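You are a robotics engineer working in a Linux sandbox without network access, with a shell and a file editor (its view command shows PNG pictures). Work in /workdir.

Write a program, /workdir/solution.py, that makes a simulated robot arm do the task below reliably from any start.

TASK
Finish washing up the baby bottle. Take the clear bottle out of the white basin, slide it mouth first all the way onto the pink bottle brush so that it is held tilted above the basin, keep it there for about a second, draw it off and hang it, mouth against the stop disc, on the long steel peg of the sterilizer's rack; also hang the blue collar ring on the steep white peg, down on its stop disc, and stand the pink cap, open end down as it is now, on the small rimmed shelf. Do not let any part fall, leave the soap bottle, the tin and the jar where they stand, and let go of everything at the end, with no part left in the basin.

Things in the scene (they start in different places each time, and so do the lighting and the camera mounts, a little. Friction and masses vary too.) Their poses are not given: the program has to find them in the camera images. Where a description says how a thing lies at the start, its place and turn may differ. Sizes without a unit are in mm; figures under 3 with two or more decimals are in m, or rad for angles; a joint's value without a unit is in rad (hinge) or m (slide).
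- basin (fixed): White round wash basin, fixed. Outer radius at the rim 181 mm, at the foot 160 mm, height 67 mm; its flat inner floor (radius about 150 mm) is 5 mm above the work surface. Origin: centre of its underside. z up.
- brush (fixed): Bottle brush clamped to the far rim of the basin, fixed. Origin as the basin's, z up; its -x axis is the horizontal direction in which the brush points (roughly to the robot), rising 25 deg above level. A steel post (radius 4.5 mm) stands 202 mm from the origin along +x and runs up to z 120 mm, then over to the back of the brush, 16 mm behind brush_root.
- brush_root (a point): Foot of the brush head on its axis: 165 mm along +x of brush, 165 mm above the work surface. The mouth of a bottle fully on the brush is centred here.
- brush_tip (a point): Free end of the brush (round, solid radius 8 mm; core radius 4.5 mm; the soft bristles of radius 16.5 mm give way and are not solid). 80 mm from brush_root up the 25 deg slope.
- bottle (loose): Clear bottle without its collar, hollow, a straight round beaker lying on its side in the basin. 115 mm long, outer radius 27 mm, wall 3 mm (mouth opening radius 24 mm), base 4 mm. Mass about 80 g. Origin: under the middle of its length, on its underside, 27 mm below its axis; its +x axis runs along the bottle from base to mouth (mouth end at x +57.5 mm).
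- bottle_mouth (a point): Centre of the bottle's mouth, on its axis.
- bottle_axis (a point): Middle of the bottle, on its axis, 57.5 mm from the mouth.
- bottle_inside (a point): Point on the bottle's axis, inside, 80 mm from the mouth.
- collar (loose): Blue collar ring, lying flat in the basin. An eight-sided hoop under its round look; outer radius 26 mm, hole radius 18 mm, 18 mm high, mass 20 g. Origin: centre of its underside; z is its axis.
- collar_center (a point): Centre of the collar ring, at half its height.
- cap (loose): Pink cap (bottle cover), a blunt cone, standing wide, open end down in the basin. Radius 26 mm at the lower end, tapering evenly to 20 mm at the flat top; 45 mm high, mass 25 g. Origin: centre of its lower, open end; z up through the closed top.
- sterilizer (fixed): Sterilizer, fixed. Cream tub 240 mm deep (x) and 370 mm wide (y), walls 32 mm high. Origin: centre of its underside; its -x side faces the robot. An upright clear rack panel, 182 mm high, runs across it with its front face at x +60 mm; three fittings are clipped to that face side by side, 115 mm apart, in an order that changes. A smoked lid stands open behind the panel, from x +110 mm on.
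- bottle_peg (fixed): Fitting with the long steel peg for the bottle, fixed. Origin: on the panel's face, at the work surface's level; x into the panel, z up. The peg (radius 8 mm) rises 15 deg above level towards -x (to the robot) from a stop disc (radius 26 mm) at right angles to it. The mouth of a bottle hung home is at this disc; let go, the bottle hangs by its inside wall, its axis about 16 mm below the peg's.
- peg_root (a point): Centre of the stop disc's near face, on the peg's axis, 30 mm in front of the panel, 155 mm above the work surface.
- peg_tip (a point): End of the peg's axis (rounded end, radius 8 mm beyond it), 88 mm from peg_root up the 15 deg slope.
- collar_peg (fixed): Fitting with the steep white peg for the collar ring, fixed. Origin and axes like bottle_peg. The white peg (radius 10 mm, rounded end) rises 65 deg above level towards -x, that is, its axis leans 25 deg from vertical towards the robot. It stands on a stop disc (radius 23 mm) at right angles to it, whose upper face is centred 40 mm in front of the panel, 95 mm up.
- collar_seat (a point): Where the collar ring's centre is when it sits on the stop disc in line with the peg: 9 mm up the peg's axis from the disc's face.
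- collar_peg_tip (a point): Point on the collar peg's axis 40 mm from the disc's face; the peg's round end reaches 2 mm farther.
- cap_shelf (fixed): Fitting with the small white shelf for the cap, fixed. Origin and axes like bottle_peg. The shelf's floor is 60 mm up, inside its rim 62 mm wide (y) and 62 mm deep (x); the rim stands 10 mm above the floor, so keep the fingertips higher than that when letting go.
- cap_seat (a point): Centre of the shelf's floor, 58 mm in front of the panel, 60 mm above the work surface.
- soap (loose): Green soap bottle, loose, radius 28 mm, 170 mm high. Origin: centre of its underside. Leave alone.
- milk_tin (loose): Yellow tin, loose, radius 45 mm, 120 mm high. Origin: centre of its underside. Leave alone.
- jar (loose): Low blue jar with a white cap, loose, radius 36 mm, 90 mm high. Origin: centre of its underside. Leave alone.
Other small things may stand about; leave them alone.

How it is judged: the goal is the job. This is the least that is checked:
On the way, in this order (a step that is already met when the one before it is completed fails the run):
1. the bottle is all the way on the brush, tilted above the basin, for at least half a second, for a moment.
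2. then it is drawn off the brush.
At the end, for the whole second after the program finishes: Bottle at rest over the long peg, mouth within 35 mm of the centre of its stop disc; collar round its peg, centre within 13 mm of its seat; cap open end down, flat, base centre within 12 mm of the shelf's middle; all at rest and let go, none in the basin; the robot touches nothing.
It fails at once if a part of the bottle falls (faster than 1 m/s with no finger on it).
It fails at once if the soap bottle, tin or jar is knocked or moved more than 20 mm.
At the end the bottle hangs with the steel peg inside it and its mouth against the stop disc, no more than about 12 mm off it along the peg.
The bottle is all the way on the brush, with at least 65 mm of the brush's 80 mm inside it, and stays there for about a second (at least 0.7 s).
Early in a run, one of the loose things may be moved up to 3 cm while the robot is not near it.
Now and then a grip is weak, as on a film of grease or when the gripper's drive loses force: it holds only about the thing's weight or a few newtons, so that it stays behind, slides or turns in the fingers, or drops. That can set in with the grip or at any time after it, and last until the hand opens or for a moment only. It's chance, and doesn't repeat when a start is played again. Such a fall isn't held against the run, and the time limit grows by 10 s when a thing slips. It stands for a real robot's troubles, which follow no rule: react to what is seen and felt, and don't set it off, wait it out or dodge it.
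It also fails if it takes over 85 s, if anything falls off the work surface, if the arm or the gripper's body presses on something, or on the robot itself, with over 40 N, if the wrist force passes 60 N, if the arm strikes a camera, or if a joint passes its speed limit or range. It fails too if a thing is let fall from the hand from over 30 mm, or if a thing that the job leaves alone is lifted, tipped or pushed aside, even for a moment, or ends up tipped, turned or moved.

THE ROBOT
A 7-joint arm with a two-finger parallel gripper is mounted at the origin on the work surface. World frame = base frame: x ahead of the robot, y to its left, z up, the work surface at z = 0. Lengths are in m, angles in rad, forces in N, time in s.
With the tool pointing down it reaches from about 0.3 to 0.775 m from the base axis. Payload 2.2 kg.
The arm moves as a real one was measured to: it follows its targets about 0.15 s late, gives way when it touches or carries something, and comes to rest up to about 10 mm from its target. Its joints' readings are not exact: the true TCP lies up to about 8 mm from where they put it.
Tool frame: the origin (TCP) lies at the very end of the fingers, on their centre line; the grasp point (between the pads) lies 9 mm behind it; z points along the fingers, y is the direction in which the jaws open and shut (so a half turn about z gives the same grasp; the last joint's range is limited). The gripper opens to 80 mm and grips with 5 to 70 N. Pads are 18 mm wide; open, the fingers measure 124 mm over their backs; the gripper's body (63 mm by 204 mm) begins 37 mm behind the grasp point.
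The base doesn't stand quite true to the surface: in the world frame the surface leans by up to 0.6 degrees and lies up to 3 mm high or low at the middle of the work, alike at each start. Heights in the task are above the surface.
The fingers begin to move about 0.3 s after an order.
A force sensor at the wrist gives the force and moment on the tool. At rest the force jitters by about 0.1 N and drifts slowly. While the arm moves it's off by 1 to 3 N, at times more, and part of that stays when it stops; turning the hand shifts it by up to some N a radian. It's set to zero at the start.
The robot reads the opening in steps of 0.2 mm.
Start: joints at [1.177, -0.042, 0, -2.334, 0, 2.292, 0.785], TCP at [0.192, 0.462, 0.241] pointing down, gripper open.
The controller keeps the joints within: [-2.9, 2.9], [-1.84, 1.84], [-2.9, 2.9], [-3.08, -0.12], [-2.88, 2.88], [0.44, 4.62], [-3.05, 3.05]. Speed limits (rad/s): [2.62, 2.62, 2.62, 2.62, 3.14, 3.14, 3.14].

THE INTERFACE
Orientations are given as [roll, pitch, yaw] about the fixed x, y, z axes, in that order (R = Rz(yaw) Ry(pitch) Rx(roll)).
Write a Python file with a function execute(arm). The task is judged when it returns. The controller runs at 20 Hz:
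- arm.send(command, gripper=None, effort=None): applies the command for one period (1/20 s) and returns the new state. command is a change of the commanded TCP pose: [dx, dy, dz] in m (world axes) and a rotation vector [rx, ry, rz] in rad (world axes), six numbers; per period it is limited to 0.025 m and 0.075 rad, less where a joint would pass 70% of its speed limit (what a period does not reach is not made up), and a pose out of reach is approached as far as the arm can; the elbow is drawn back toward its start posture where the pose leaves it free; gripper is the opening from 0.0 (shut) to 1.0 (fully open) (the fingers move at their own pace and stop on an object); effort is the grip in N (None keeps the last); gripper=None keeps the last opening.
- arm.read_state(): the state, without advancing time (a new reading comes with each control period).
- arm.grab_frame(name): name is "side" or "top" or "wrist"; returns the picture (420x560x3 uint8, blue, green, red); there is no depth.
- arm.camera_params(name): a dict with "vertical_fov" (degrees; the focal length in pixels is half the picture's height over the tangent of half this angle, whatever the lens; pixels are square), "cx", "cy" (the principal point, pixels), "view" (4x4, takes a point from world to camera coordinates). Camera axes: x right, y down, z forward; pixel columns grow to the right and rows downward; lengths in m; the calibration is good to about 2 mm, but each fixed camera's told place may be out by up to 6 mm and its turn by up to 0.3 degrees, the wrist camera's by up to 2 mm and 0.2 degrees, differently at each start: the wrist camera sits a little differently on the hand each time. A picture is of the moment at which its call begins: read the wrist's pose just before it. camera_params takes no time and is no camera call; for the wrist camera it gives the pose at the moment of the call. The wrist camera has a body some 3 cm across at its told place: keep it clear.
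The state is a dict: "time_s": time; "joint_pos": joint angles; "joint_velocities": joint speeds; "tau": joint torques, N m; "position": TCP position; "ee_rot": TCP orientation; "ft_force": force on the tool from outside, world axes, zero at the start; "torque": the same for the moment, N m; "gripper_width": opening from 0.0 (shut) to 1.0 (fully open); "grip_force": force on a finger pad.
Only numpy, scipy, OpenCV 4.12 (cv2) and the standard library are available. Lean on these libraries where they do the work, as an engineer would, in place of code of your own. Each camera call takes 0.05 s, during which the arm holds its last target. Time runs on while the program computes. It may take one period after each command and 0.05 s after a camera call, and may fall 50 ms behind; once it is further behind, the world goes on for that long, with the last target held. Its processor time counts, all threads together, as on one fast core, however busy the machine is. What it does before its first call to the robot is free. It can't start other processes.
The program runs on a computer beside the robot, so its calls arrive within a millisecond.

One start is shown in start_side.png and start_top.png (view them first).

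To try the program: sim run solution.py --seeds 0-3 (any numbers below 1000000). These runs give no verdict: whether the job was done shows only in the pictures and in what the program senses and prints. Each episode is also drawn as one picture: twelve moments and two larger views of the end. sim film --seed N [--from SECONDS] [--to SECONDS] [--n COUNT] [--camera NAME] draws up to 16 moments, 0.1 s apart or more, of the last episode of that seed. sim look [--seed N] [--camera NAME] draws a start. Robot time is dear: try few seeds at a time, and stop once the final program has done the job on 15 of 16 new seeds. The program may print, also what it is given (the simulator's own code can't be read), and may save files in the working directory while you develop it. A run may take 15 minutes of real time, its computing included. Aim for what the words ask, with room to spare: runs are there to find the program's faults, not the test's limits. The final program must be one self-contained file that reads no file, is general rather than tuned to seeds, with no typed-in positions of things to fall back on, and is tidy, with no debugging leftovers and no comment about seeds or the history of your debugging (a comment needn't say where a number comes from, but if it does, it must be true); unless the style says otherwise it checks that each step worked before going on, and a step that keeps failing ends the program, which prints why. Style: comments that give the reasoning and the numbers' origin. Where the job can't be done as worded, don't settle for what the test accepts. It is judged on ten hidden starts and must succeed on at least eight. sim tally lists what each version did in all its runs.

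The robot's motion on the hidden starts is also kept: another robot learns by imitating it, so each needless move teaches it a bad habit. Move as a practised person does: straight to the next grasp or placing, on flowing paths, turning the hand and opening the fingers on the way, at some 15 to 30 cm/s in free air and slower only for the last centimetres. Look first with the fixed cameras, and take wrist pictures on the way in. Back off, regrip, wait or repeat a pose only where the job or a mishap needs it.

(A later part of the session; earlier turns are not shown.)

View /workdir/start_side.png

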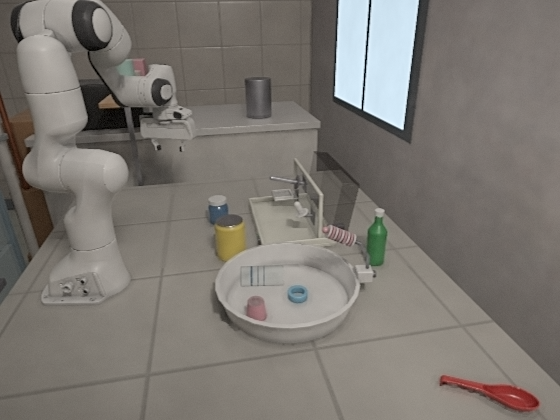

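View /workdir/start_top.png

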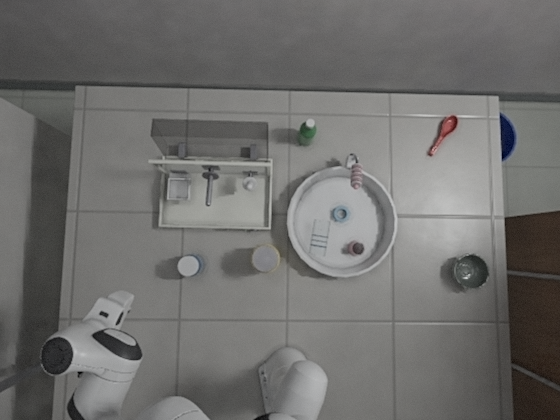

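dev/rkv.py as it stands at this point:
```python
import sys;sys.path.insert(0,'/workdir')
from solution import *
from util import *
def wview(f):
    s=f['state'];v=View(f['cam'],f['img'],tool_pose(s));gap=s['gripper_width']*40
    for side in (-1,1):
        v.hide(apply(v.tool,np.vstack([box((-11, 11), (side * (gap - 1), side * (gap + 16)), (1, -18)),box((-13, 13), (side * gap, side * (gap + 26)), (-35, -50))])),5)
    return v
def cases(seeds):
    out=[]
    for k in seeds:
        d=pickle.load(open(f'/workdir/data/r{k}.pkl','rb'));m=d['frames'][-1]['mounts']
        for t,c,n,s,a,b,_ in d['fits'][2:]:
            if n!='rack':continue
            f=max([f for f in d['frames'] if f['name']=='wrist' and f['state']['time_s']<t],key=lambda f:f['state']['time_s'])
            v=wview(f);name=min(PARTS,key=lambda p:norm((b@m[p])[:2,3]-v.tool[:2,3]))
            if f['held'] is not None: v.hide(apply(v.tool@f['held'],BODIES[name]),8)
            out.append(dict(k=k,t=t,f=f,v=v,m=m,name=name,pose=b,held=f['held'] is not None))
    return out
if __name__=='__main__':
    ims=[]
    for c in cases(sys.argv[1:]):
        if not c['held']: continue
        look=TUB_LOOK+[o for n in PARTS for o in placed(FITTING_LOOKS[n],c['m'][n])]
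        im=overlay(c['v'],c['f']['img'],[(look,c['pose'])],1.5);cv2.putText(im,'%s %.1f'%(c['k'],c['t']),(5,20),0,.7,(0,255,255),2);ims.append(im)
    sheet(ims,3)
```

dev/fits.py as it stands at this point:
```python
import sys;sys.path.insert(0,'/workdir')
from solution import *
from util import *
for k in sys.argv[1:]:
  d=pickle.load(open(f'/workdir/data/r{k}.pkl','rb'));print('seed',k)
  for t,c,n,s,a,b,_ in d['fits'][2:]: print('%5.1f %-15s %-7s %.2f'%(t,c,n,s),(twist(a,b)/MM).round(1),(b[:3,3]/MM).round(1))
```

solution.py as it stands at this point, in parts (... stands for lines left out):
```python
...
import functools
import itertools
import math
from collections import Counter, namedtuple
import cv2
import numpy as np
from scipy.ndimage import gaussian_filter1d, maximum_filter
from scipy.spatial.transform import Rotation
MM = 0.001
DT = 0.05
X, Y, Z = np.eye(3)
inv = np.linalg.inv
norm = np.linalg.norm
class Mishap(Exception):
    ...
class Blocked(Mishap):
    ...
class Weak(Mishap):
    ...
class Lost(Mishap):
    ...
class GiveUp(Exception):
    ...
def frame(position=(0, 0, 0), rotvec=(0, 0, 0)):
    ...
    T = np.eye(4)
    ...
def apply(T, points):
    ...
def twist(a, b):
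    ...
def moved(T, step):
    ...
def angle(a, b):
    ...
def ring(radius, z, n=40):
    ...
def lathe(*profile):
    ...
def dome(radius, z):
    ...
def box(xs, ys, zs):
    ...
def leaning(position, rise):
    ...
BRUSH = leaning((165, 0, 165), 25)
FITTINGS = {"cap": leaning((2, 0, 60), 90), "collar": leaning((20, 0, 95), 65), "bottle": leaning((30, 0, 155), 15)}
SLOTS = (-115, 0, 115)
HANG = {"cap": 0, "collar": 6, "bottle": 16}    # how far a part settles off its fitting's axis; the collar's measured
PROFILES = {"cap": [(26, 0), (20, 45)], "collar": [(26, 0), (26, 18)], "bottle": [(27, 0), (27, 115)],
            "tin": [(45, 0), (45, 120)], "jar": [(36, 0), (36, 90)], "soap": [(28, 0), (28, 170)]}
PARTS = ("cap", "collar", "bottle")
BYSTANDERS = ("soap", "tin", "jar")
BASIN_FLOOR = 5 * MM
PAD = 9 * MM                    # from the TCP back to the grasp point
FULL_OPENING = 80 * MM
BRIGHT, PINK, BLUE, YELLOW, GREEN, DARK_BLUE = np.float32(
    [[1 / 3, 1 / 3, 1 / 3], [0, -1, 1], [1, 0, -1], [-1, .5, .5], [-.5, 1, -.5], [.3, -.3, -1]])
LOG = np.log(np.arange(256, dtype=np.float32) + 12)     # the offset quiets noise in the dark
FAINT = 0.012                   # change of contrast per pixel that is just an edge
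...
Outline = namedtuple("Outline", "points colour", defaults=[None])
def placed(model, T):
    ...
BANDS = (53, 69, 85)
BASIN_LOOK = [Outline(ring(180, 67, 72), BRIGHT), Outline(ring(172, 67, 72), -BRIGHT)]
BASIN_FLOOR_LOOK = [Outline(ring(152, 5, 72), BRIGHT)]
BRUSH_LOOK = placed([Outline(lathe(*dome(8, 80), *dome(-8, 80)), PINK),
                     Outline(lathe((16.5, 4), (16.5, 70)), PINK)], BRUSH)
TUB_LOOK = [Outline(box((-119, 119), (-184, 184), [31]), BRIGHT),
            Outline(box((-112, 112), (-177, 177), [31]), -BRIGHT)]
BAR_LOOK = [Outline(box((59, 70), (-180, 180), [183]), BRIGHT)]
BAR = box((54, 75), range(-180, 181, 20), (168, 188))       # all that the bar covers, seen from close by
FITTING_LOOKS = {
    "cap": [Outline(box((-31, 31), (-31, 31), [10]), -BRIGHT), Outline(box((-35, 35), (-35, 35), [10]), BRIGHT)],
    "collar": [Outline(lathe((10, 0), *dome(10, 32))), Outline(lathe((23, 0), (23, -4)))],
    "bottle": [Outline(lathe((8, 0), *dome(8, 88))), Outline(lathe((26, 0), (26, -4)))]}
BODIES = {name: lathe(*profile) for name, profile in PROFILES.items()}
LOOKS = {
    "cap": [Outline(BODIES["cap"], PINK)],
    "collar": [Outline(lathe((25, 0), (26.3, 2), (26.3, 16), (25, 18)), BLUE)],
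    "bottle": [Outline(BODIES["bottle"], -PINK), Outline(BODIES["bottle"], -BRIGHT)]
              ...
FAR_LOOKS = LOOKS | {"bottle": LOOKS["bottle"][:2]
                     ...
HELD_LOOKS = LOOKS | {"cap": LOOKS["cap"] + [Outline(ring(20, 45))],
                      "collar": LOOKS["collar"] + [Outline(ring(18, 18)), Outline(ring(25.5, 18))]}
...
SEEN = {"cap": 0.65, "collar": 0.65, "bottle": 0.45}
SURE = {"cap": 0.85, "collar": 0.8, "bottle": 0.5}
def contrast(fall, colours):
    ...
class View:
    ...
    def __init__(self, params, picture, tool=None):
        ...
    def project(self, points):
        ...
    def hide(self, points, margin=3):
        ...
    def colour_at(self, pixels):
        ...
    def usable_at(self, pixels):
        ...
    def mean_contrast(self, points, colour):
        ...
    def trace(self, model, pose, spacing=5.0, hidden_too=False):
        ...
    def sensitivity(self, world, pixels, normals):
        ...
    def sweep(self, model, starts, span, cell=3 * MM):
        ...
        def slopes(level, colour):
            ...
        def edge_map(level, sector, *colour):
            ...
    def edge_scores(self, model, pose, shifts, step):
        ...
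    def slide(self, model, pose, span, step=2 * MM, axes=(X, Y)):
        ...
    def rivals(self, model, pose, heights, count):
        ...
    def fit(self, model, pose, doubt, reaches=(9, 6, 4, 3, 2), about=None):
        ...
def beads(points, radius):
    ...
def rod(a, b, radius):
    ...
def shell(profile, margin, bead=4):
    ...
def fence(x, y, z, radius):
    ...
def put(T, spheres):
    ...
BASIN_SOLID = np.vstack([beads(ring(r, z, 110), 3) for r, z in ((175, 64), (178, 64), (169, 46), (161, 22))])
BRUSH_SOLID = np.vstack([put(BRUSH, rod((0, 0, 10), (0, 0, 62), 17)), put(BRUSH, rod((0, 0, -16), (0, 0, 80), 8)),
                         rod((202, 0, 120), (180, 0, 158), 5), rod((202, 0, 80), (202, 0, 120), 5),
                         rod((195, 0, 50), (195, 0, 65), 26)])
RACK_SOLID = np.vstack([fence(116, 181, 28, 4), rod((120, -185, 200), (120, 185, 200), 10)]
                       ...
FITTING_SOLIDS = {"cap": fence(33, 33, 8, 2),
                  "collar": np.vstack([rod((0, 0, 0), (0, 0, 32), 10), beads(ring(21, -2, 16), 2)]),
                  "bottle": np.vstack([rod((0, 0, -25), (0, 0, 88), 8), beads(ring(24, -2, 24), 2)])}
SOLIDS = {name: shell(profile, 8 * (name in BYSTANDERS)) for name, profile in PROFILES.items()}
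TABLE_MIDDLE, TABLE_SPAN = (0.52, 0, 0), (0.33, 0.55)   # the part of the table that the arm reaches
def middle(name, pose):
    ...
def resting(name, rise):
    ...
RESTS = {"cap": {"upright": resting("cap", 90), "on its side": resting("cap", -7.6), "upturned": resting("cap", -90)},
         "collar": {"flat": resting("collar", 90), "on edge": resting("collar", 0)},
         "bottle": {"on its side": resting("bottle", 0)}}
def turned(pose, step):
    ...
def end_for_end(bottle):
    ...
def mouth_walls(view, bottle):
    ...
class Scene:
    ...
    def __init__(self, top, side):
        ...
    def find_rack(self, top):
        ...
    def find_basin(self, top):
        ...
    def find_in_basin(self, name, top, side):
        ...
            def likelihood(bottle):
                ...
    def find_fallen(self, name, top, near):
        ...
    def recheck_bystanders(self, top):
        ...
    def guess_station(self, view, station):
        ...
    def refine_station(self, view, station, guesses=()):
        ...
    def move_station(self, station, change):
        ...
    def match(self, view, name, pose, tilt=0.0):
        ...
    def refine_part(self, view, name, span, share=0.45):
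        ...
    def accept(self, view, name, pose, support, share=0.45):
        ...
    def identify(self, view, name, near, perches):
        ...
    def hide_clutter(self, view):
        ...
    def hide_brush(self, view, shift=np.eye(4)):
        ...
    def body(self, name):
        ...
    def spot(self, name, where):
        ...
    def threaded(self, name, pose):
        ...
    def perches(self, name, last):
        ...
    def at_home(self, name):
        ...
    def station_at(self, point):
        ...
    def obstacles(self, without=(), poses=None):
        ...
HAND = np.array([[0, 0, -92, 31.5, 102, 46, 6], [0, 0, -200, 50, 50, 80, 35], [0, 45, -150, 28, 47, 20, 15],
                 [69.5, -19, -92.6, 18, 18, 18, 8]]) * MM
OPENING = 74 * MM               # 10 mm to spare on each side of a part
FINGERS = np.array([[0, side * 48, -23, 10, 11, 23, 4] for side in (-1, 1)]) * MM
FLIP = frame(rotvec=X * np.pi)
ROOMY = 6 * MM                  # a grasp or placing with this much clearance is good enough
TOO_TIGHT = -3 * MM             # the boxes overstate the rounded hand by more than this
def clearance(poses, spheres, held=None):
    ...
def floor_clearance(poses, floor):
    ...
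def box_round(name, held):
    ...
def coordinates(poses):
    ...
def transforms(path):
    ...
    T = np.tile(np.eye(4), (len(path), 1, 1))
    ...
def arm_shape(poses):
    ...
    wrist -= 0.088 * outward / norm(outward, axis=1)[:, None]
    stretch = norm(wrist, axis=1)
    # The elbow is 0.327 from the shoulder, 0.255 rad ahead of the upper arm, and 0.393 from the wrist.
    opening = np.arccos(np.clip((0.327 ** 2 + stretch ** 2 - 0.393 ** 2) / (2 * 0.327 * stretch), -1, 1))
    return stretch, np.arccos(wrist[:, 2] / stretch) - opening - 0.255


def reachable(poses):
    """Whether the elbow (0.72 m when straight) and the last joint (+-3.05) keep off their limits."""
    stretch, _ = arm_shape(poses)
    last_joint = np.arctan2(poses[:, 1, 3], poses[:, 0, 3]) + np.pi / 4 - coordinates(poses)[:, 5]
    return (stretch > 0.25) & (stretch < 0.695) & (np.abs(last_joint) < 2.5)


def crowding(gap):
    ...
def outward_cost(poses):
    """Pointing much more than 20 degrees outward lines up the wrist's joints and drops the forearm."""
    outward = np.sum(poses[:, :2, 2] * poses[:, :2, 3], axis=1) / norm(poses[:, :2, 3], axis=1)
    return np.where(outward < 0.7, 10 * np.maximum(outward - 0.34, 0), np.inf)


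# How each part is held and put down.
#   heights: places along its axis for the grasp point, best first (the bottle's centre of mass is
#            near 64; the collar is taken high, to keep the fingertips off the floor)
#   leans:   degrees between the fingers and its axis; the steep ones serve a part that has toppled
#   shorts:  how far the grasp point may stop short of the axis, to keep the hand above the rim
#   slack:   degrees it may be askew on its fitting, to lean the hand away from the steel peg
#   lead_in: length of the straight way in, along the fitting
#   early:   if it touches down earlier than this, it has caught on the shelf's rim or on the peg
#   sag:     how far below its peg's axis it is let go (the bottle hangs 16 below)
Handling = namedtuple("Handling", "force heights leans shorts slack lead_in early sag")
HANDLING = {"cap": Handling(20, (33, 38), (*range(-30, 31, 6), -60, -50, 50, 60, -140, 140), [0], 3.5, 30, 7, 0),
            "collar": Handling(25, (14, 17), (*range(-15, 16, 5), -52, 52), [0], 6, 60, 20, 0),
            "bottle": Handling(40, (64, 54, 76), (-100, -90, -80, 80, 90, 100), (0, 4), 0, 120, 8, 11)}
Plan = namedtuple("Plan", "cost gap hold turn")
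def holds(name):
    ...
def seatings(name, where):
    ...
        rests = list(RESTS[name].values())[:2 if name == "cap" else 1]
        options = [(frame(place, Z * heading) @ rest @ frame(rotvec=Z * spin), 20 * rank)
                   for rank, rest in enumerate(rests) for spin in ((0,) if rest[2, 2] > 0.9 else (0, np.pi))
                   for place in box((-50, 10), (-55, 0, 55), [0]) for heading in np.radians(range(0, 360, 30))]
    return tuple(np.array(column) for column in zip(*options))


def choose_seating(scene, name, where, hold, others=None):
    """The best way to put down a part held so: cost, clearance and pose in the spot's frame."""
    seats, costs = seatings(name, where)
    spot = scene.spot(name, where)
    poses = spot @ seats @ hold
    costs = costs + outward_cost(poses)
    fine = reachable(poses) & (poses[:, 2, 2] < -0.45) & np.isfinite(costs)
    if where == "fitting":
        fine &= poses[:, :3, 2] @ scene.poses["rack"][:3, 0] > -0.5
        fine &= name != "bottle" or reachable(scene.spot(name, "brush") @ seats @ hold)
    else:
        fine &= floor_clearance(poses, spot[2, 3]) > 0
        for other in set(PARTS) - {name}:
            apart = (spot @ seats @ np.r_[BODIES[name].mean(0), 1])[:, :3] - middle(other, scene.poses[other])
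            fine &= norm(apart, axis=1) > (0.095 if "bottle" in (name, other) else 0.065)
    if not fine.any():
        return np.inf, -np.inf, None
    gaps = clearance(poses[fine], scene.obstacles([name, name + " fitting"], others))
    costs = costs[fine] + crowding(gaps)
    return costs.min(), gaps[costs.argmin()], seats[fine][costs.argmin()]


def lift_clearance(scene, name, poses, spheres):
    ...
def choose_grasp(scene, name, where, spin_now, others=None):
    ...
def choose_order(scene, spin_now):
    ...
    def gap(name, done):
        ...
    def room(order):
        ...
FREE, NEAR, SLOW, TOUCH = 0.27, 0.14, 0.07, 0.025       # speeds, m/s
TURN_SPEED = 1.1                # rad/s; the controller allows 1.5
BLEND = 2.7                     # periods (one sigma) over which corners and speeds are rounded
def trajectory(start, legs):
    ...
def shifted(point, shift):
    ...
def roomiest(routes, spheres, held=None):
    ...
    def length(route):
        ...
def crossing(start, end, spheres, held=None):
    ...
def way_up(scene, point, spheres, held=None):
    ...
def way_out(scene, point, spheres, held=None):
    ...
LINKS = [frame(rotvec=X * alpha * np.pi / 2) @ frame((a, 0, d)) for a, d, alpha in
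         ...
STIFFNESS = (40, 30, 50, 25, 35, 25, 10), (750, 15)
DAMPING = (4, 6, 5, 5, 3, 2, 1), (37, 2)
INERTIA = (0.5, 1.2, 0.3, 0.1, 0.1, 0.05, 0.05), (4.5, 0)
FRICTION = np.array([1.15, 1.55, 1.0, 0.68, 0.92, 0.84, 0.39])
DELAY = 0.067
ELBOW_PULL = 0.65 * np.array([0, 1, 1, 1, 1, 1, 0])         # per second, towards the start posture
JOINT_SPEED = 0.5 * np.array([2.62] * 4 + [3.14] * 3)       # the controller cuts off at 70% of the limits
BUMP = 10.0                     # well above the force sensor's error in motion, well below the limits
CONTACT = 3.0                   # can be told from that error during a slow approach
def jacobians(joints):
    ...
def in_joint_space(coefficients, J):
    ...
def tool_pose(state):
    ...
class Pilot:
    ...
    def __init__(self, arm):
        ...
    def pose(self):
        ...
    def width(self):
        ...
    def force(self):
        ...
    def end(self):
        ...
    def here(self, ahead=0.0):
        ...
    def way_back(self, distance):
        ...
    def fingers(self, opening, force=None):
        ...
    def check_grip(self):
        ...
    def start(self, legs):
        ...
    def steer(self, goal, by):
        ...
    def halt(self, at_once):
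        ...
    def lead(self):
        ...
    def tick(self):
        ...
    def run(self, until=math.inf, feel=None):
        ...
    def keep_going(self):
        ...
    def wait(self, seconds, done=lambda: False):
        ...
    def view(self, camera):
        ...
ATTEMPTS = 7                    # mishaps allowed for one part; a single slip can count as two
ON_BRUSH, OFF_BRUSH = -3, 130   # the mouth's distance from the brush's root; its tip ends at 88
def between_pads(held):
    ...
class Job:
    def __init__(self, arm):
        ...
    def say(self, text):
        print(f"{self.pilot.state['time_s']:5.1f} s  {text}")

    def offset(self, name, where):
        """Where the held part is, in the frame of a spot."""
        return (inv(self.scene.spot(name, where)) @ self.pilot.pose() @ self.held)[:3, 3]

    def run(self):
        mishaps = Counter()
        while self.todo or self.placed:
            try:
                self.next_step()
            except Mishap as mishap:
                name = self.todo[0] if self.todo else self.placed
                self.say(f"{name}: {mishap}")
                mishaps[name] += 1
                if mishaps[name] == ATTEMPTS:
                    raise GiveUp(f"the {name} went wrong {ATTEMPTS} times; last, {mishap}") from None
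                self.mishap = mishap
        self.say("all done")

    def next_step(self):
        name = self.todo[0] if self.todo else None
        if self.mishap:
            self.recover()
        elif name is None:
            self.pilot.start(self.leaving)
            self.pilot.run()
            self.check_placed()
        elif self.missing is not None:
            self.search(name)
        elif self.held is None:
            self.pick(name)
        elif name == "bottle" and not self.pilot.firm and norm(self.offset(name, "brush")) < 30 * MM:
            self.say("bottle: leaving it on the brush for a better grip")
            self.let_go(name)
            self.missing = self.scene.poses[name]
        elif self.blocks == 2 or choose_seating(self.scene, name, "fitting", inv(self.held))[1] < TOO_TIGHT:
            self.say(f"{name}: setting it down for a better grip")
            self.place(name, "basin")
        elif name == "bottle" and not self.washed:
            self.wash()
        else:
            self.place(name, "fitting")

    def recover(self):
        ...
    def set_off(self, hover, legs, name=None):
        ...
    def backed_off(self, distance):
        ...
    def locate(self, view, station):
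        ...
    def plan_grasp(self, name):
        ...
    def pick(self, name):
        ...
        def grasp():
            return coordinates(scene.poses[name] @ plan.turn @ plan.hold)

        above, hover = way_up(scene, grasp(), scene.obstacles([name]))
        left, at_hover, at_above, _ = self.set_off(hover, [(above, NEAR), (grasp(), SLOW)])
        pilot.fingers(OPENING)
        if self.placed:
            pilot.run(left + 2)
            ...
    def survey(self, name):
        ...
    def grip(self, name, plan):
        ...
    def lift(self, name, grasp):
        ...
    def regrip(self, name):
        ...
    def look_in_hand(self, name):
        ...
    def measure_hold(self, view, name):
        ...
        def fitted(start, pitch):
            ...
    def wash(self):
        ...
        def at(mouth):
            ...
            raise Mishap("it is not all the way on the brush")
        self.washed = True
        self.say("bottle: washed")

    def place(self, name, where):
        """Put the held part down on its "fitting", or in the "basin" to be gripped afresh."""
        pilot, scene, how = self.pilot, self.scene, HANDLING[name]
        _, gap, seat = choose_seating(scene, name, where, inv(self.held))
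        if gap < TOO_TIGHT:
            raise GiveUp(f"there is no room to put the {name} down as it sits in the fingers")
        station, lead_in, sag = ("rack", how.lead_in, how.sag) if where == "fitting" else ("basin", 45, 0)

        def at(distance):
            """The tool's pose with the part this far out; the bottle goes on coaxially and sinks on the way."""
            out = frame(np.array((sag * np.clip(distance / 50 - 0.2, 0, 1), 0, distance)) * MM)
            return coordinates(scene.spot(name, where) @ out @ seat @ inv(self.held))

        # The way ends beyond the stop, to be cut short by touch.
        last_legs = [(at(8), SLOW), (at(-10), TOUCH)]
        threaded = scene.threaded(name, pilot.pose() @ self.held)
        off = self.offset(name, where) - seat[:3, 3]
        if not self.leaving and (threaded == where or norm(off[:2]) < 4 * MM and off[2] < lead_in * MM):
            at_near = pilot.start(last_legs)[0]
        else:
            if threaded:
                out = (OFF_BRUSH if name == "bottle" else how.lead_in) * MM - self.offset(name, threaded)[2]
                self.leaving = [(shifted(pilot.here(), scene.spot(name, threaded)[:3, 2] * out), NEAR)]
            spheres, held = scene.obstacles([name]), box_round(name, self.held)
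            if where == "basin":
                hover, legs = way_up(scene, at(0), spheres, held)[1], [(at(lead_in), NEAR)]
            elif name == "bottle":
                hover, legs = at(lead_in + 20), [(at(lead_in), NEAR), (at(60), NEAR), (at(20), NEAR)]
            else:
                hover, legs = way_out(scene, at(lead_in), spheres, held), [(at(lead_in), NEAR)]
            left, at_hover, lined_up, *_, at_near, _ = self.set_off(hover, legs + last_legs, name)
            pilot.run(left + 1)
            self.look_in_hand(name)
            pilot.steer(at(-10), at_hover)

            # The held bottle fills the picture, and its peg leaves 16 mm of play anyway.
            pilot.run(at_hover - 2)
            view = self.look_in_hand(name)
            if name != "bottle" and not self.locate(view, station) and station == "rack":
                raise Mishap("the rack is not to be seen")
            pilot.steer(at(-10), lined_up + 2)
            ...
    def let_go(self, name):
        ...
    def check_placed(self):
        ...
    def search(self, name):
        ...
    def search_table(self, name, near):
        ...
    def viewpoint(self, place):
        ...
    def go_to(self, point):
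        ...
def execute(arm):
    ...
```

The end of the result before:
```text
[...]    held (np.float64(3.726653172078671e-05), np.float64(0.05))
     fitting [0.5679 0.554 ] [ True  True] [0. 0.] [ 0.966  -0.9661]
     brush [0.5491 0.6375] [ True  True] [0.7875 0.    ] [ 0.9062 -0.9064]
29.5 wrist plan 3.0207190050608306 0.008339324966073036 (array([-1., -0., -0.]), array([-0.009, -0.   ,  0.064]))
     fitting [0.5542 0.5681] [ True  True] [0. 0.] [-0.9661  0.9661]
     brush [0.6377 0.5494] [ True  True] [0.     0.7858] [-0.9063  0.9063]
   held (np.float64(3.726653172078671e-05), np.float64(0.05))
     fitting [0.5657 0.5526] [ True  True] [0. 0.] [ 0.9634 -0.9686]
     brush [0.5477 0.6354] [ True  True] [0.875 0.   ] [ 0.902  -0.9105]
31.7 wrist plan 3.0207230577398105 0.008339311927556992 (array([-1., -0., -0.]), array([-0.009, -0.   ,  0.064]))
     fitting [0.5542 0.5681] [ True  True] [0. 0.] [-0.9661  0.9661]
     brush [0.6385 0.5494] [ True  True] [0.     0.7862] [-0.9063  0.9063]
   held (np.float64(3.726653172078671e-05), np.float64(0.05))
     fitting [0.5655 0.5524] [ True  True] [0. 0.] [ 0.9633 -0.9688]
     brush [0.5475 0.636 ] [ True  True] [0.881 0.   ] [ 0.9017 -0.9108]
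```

```bash
cd /workdir/dev && cat > bt.py <<'E'
from rkv import *
import re
ims=[]
for k in '1 2 3 4 5 6 7 10 11 13 15 23 100 101 200'.split():
    d=pickle.load(open(f'/workdir/data/r{k}.pkl','rb'))
    W=[f for f in d['frames'] if f['name']=='wrist'];m=W[-1]['mounts']
    touch=re.findall(r'touch bottle \[(.*?)\]',open(f'/workdir/data/out{k}.txt').read())[-1]
    sc=Scene.__new__(Scene);sc.mounts=m;sc.near_looks={'rack':TUB_LOOK+[o for n in PARTS for o in placed(FITTING_LOOKS[n],m[n])]}
    o=k+' touch '+touch;ref=W[-3]['poses']['rack']@m['bottle'];sc.poses=dict(W[-3]['poses'])
    for i,f in enumerate(W[-3:]):
        v=wview(f)
        if f['held'] is not None: v.hide(apply(v.tool@f['held'],BODIES['bottle']),8)
        ok=sc.refine_station(v,'rack',sc.guess_station(v,'rack') if i!=1 else ())
        s=v.fit(sc.near_looks['rack'],sc.poses['rack'],np.zeros(6),(2,))[1]
        o+=' | %d %.2f %3d %s'%(ok,s,len(v.trace(sc.near_looks['rack'],sc.poses['rack'])[0]),((inv(ref)@sc.spot('bottle','fitting'))[:3,3]/MM).round(1))
        if i==0:
            im=cv2.convertScaleAbs(f['img'],alpha=1.1)
            for q in v.trace(sc.near_looks['rack'],sc.poses['rack'])[1]: cv2.circle(im,tuple(np.rint(q).astype(int).tolist()),1,(0,0,255),-1)
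            ims.append(im)
    print(o)
sheet(ims,4)
E
python3 bt.py
```

View /workdir/pics/t.png

```text
1 touch -13.3  -0.6  -1.4 | 0 0.37  33 [0. 0. 0.] | 0 0.50  32 [0. 0. 0.] | 1 0.87 330 [-1.2 -1.5 -2.3]
2 touch -12.5  -0.3   0.8 | 0 0.77  13 [0. 0. 0.] | 0 0.43  35 [0. 0. 0.] | 1 0.86 369 [-4.1 -4.8 -0.6]
3 touch -12.5  -0.4   0.6 | 0 0.93  14 [0. 0. 0.] | 0 0.81  37 [0. 0. 0.] | 1 0.88 390 [-3.5 -5.1 -0.4]
4 touch -13.3  -0.4  -2.3 | 0 0.19  36 [ 0.  0. -0.] | 0 0.25  36 [ 0.  0. -0.] | 1 0.83 378 [-2.4 -1.6 -1.5]
5 touch -12.8  -0.3  -3.1 | 0 0.00  22 [0. 0. 0.] | 0 0.00  23 [0. 0. 0.] | 1 0.86 425 [-1.9 -3.4 -4.7]
6 touch -13.5  -0.2  -0.3 | 0 0.62  30 [-0. -0.  0.] | 0 0.66  39 [-0. -0.  0.] | 1 0.86 277 [-2.3 -5.4 -1.3]
7 touch -13.   -0.7  -1.7 | 0 0.12  30 [0. 0. 0.] | 0 0.04  33 [0. 0. 0.] | 1 0.82 320 [ 1.2 -1.2 -7. ]
10 touch -8.7 -0.7  0.4 | 0 0.65  23 [0. 0. 0.] | 0 0.47  19 [0. 0. 0.] | 1 0.76 291 [ 2.2 -3.3  1.2]
11 touch -13.1  -0.4  -2.2 | 0 0.00   1 [0. 0. 0.] | 0 0.00   9 [0. 0. 0.] | 1 0.91 246 [-1.5 -5.  -4.1]
13 touch -12.3  -0.7  -2.4 | 0 0.09  37 [-0.  0.  0.] | 0 0.09  38 [-0.  0.  0.] | 1 0.86 375 [-1.8 -0.6 -7.9]
15 touch -11.6  -0.4  -0.3 | 0 0.42  43 [0. 0. 0.] | 0 0.14  35 [0. 0. 0.] | 1 0.84 418 [-4.5 -4.4 -1.5]
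23 touch -11.4  -0.7  -1.3 | 0 0.14  33 [0. 0. 0.] | 0 0.16  32 [0. 0. 0.] | 1 0.85 276 [-0.  -1.5 -6.8]
100 touch -11.6  -0.8   0.5 | 0 0.27  26 [0. 0. 0.] | 0 0.16  32 [0. 0. 0.] | 1 0.83 364 [-1.7  2.8 -0.6]
101 touch -12.4  -0.7  -2.4 | 0 0.23  27 [ 0.  0. -0.] | 0 0.31  38 [ 0.  0. -0.] | 1 0.84 386 [-2.7  0.4 -3.3]
200 touch -12.   -1.2   5.7 | 0 0.11  29 [0. 0. 0.] | 0 0.06  46 [0. 0. 0.] | 1 0.90 385 [0.4 1.  3.4]
```

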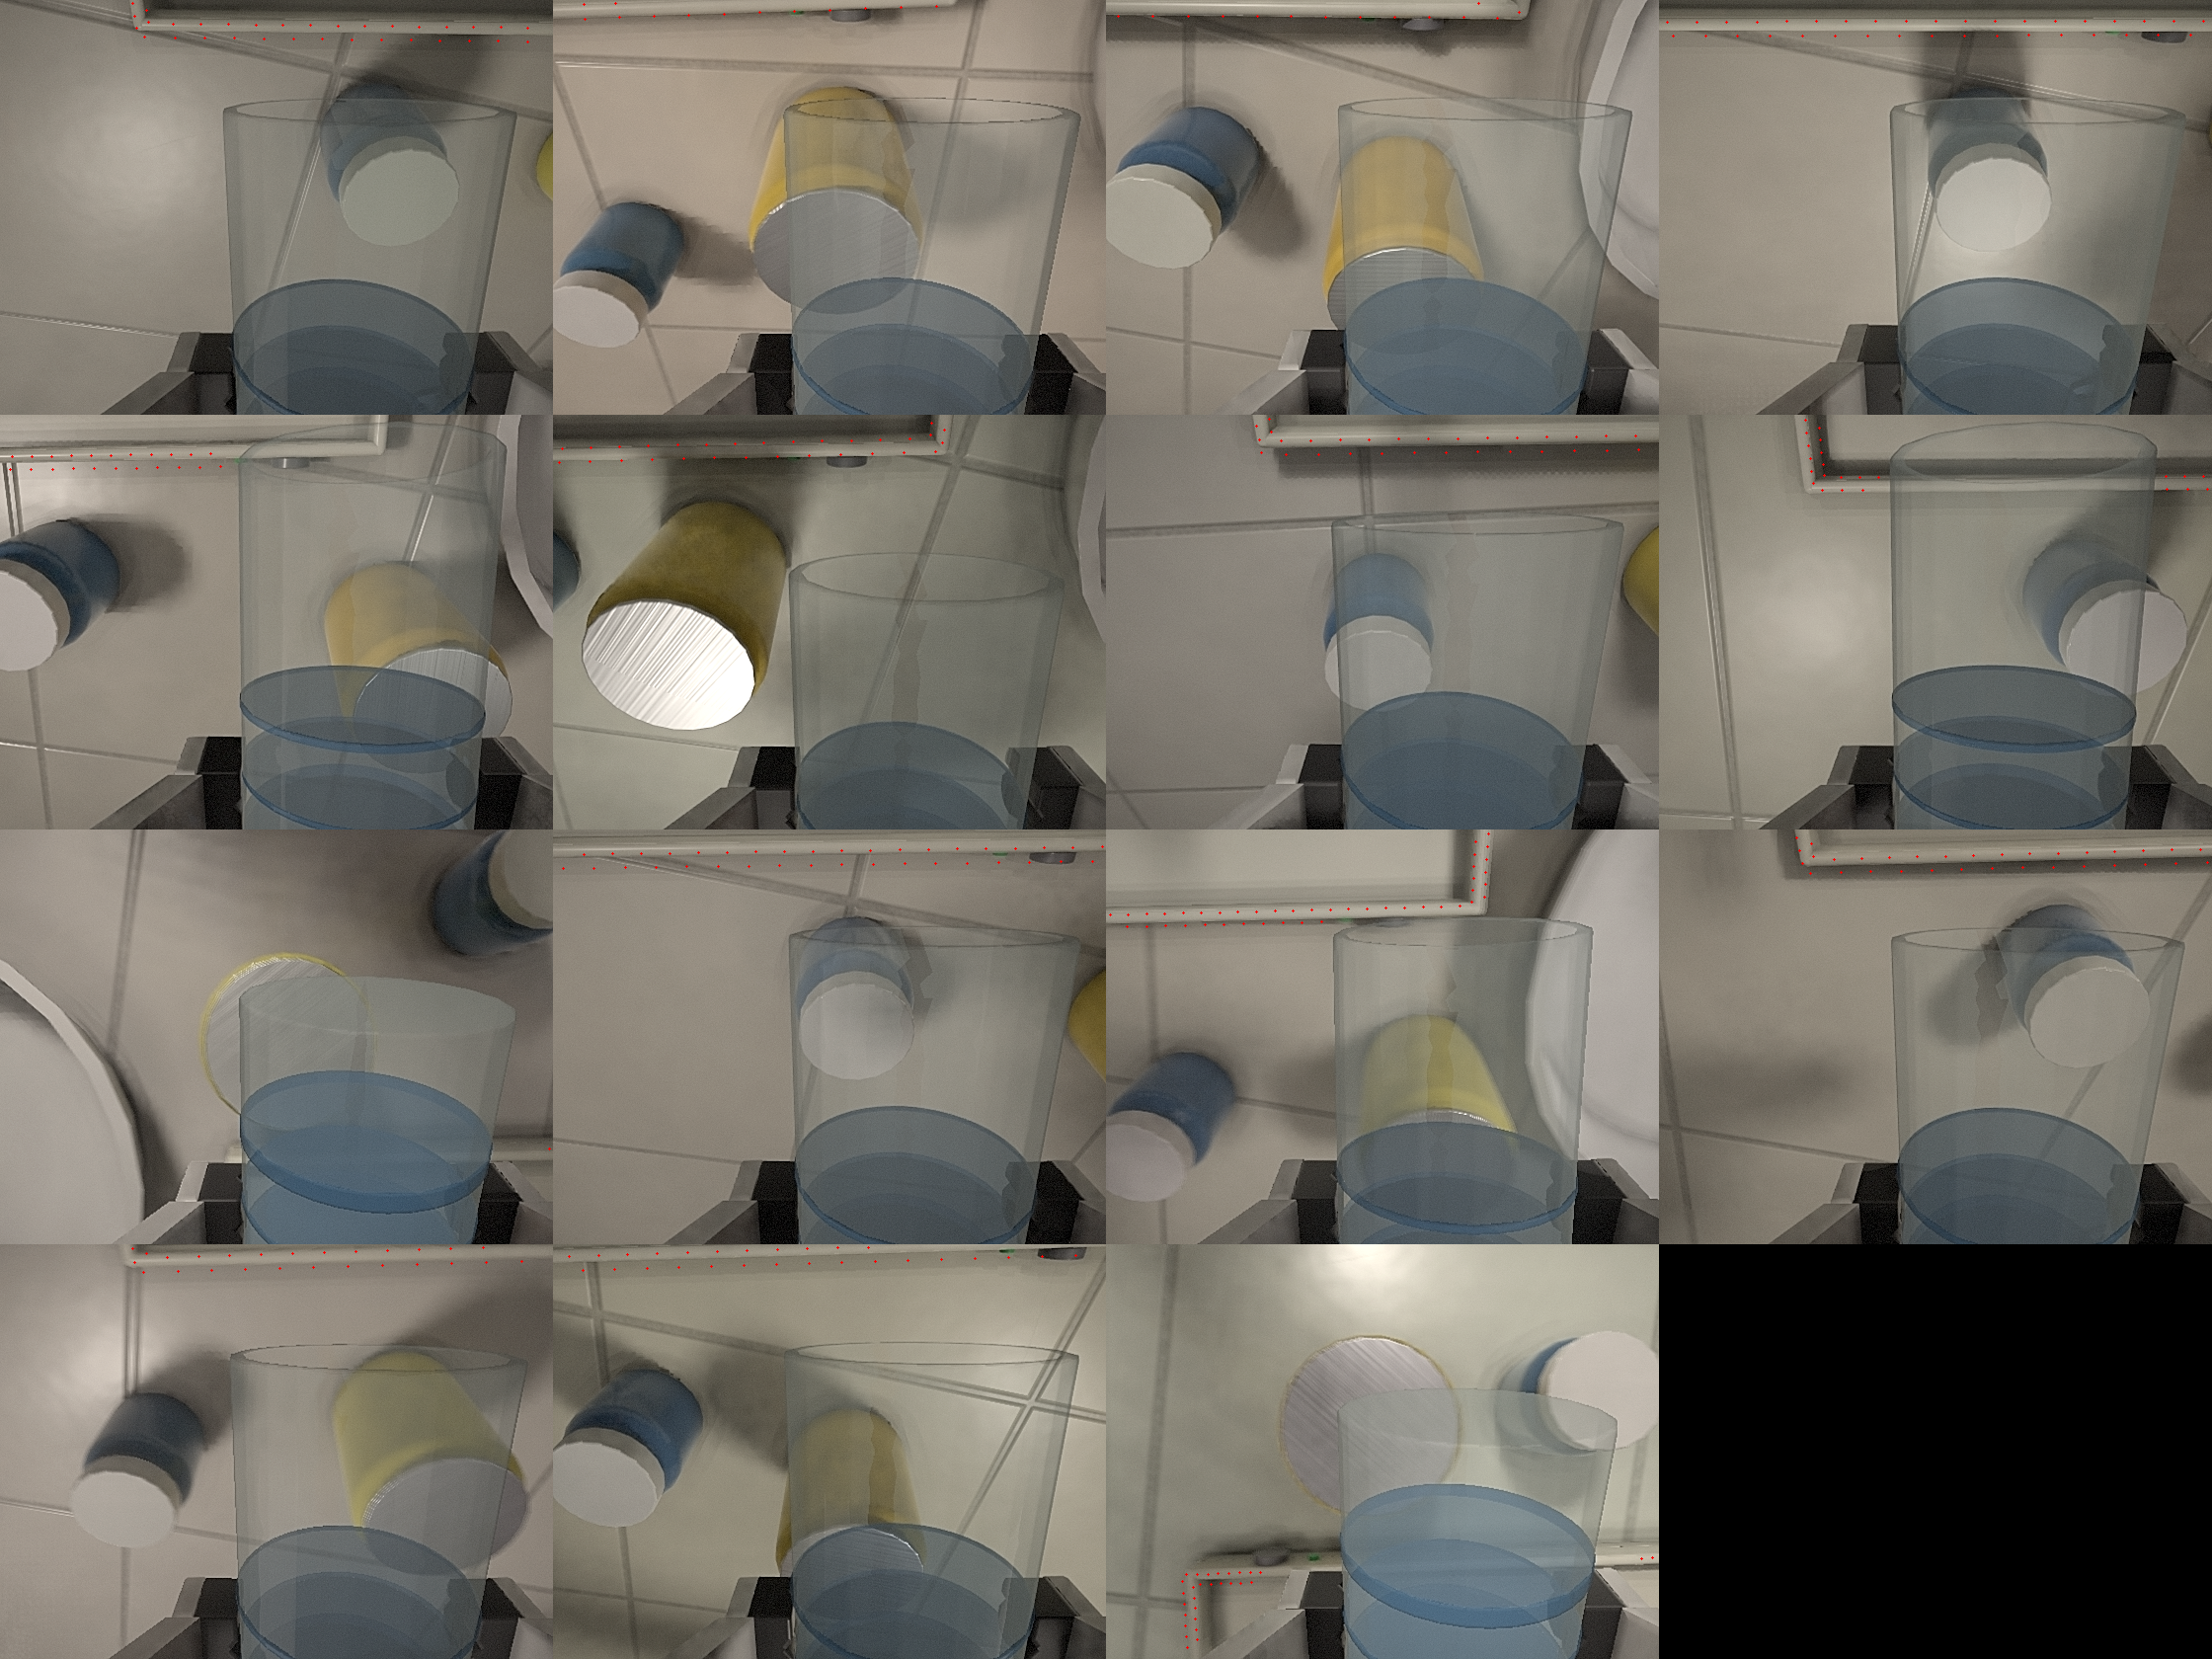

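```bash
cd /workdir && python3 - <<'E'
s=open('solution.py').read()
def rep(a,b,n=1):
    global s
    assert s.count(a)==n,(s.count(a),a)
    s=s.replace(a,b)
rep("0, 120, 8, 11)","0, 120, 20, 11)")
rep("# The held bottle fills the picture, and its peg leaves 16 mm of play anyway.","# With the bottle the rack is out of the picture here, but its peg leaves 16 mm of play.")
rep("def reachable(poses):","def reachable(poses, ease=0):")
rep("(stretch < 0.695) & (np.abs(last_joint) < 2.5)","(stretch < 0.695 + 0.008 * ease) & (np.abs(last_joint) < 2.5 + 0.12 * ease)")
rep('''def choose_seating(scene, name, where, hold, others=None):
    """The best way to put down a part held so: cost, clearance and pose in the spot's frame."""
''','''def choose_seating(scene, name, where, hold, others=None, ease=0):
    """The best way to put down a part held so: cost, clearance and pose in the spot's frame.

    `ease` of 1 widens the limits a little, so that a grasp planned at a limit still does once the
    part is in hand and all is measured better.
    """
''')
rep("fine = reachable(poses) & (poses[:, 2, 2] < -0.45) & np.isfinite(costs)","fine = reachable(poses, ease) & (poses[:, 2, 2] < -0.45 + 0.05 * ease) & np.isfinite(costs)")
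rep('''[:3, 0] > -0.5
''','''[:3, 0] > -0.5 - 0.05 * ease
''')
rep('''@ seats @ hold)
    else:''','''@ seats @ hold, ease)
    else:''')
rep('''choose_seating(self.scene, name, "fitting", inv(self.held))[1] < TOO_TIGHT:''','''self.seating(name, "fitting") is None:''')
rep('''        _, gap, seat = choose_seating(scene, name, where, inv(self.held))
        if gap < TOO_TIGHT:
''','''        seat = self.seating(name, where)
        if seat is None:
''')
rep('''    def run(self):
        mishaps''','''    def seating(self, name, where):
        """The pose in which to put the held part down on a spot, or None if the hand has no room there."""
        _, gap, seat = choose_seating(self.scene, name, where, inv(self.held), ease=1)
        return seat if gap >= TOO_TIGHT else None

    def run(self):
        mishaps''')
open('solution.py','w').write(s)
E
cd dev; cat > home.py <<'E'
from rkv import *
for k in '11 12 13 15 16 23 100 101 200'.split():
    d=pickle.load(open(f'/workdir/data/r{k}.pkl','rb'));m=d['frames'][-1]['mounts'];o=k
    for t,c,n,s,a,b,_ in d['fits']:
        if c!='check_placed':continue
        f=max([f for f in d['frames'] if f['name']=='wrist' and f['state']['time_s']<t],key=lambda f:f['state']['time_s'])
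        sc=Scene.__new__(Scene);sc.mounts=m;sc.near_looks={'rack':TUB_LOOK+[o for n in PARTS for o in placed(FITTING_LOOKS[n],m[n])]}
        sc.poses=dict(f['poses']);sc.poses[n]=b;v=wview(f);ok=sc.refine_station(v,'rack',sc.guess_station(v,'rack'))
        on=inv(sc.spot(n,'fitting'))@b
        o+=' | %s %.2f %d %s %.2f'%(n,s,ok,(on[:3,3]/MM).round(1),angle(on[:3,2],Z))
    print(o)
E
python3 home.py
```

```text
11 | cap 0.91 1 [2.1 0.7 0.9] 0.00 | collar 0.70 1 [-7.2  3.4  1.9] 0.00 | bottle 0.68 1 [-17.9   0.2   1.2] 0.00
12 | cap 0.72 1 [-1.2 -1.6 -2. ] 0.02 | collar 0.99 1 [-9.4  1.2 -0.6] 0.00 | bottle 0.53 1 [-13.7   2.2   0.4] 0.02
13 | cap 0.91 1 [ 1.1  0.3 -0.7] 0.00 | collar 0.84 1 [-7.7 -0.4 -1.1] 0.00 | bottle 0.63 1 [-14.3   0.2   3.4] 0.02
15 | cap 0.84 1 [ 0.4 -0.3 -2. ] 0.01 | collar 0.76 1 [-11.2  -0.7  -4.1] 0.00 | bottle 0.60 1 [-12.6   0.7  -0.4] 0.02
16 | cap 0.93 1 [ 0.3 -0.6  1. ] 0.00 | collar 0.74 1 [-6.1  1.8 -1.2] 0.00
23 | cap 0.93 1 [ 0.4 -2.1  0.5] 0.00 | collar 0.94 1 [-8.9 -0.  -0.2] 0.00 | bottle 0.57 1 [-14.9  -0.4   4. ] 0.02
100 | cap 0.69 1 [ 1.4 -0.1  3. ] 0.00 | collar 0.93 1 [-6.7  0.  -1.4] 0.00 | bottle 0.61 1 [-14.   -0.8  -0.9] 0.03
101 | cap 0.86 1 [ 0.7  0.9 -1. ] 0.00 | collar 0.89 1 [-8.8 -1.2 -1.9] 0.00 | bottle 0.60 1 [-12.9  -1.5  -0.6] 0.02
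200 | cap 0.97 1 [1.  1.3 1.8] 0.02 | collar 0.84 1 [-12.7  -1.7   7.3] 0.00 | bottle 0.67 1 [-15.4  -0.9   1.4] 0.00
```

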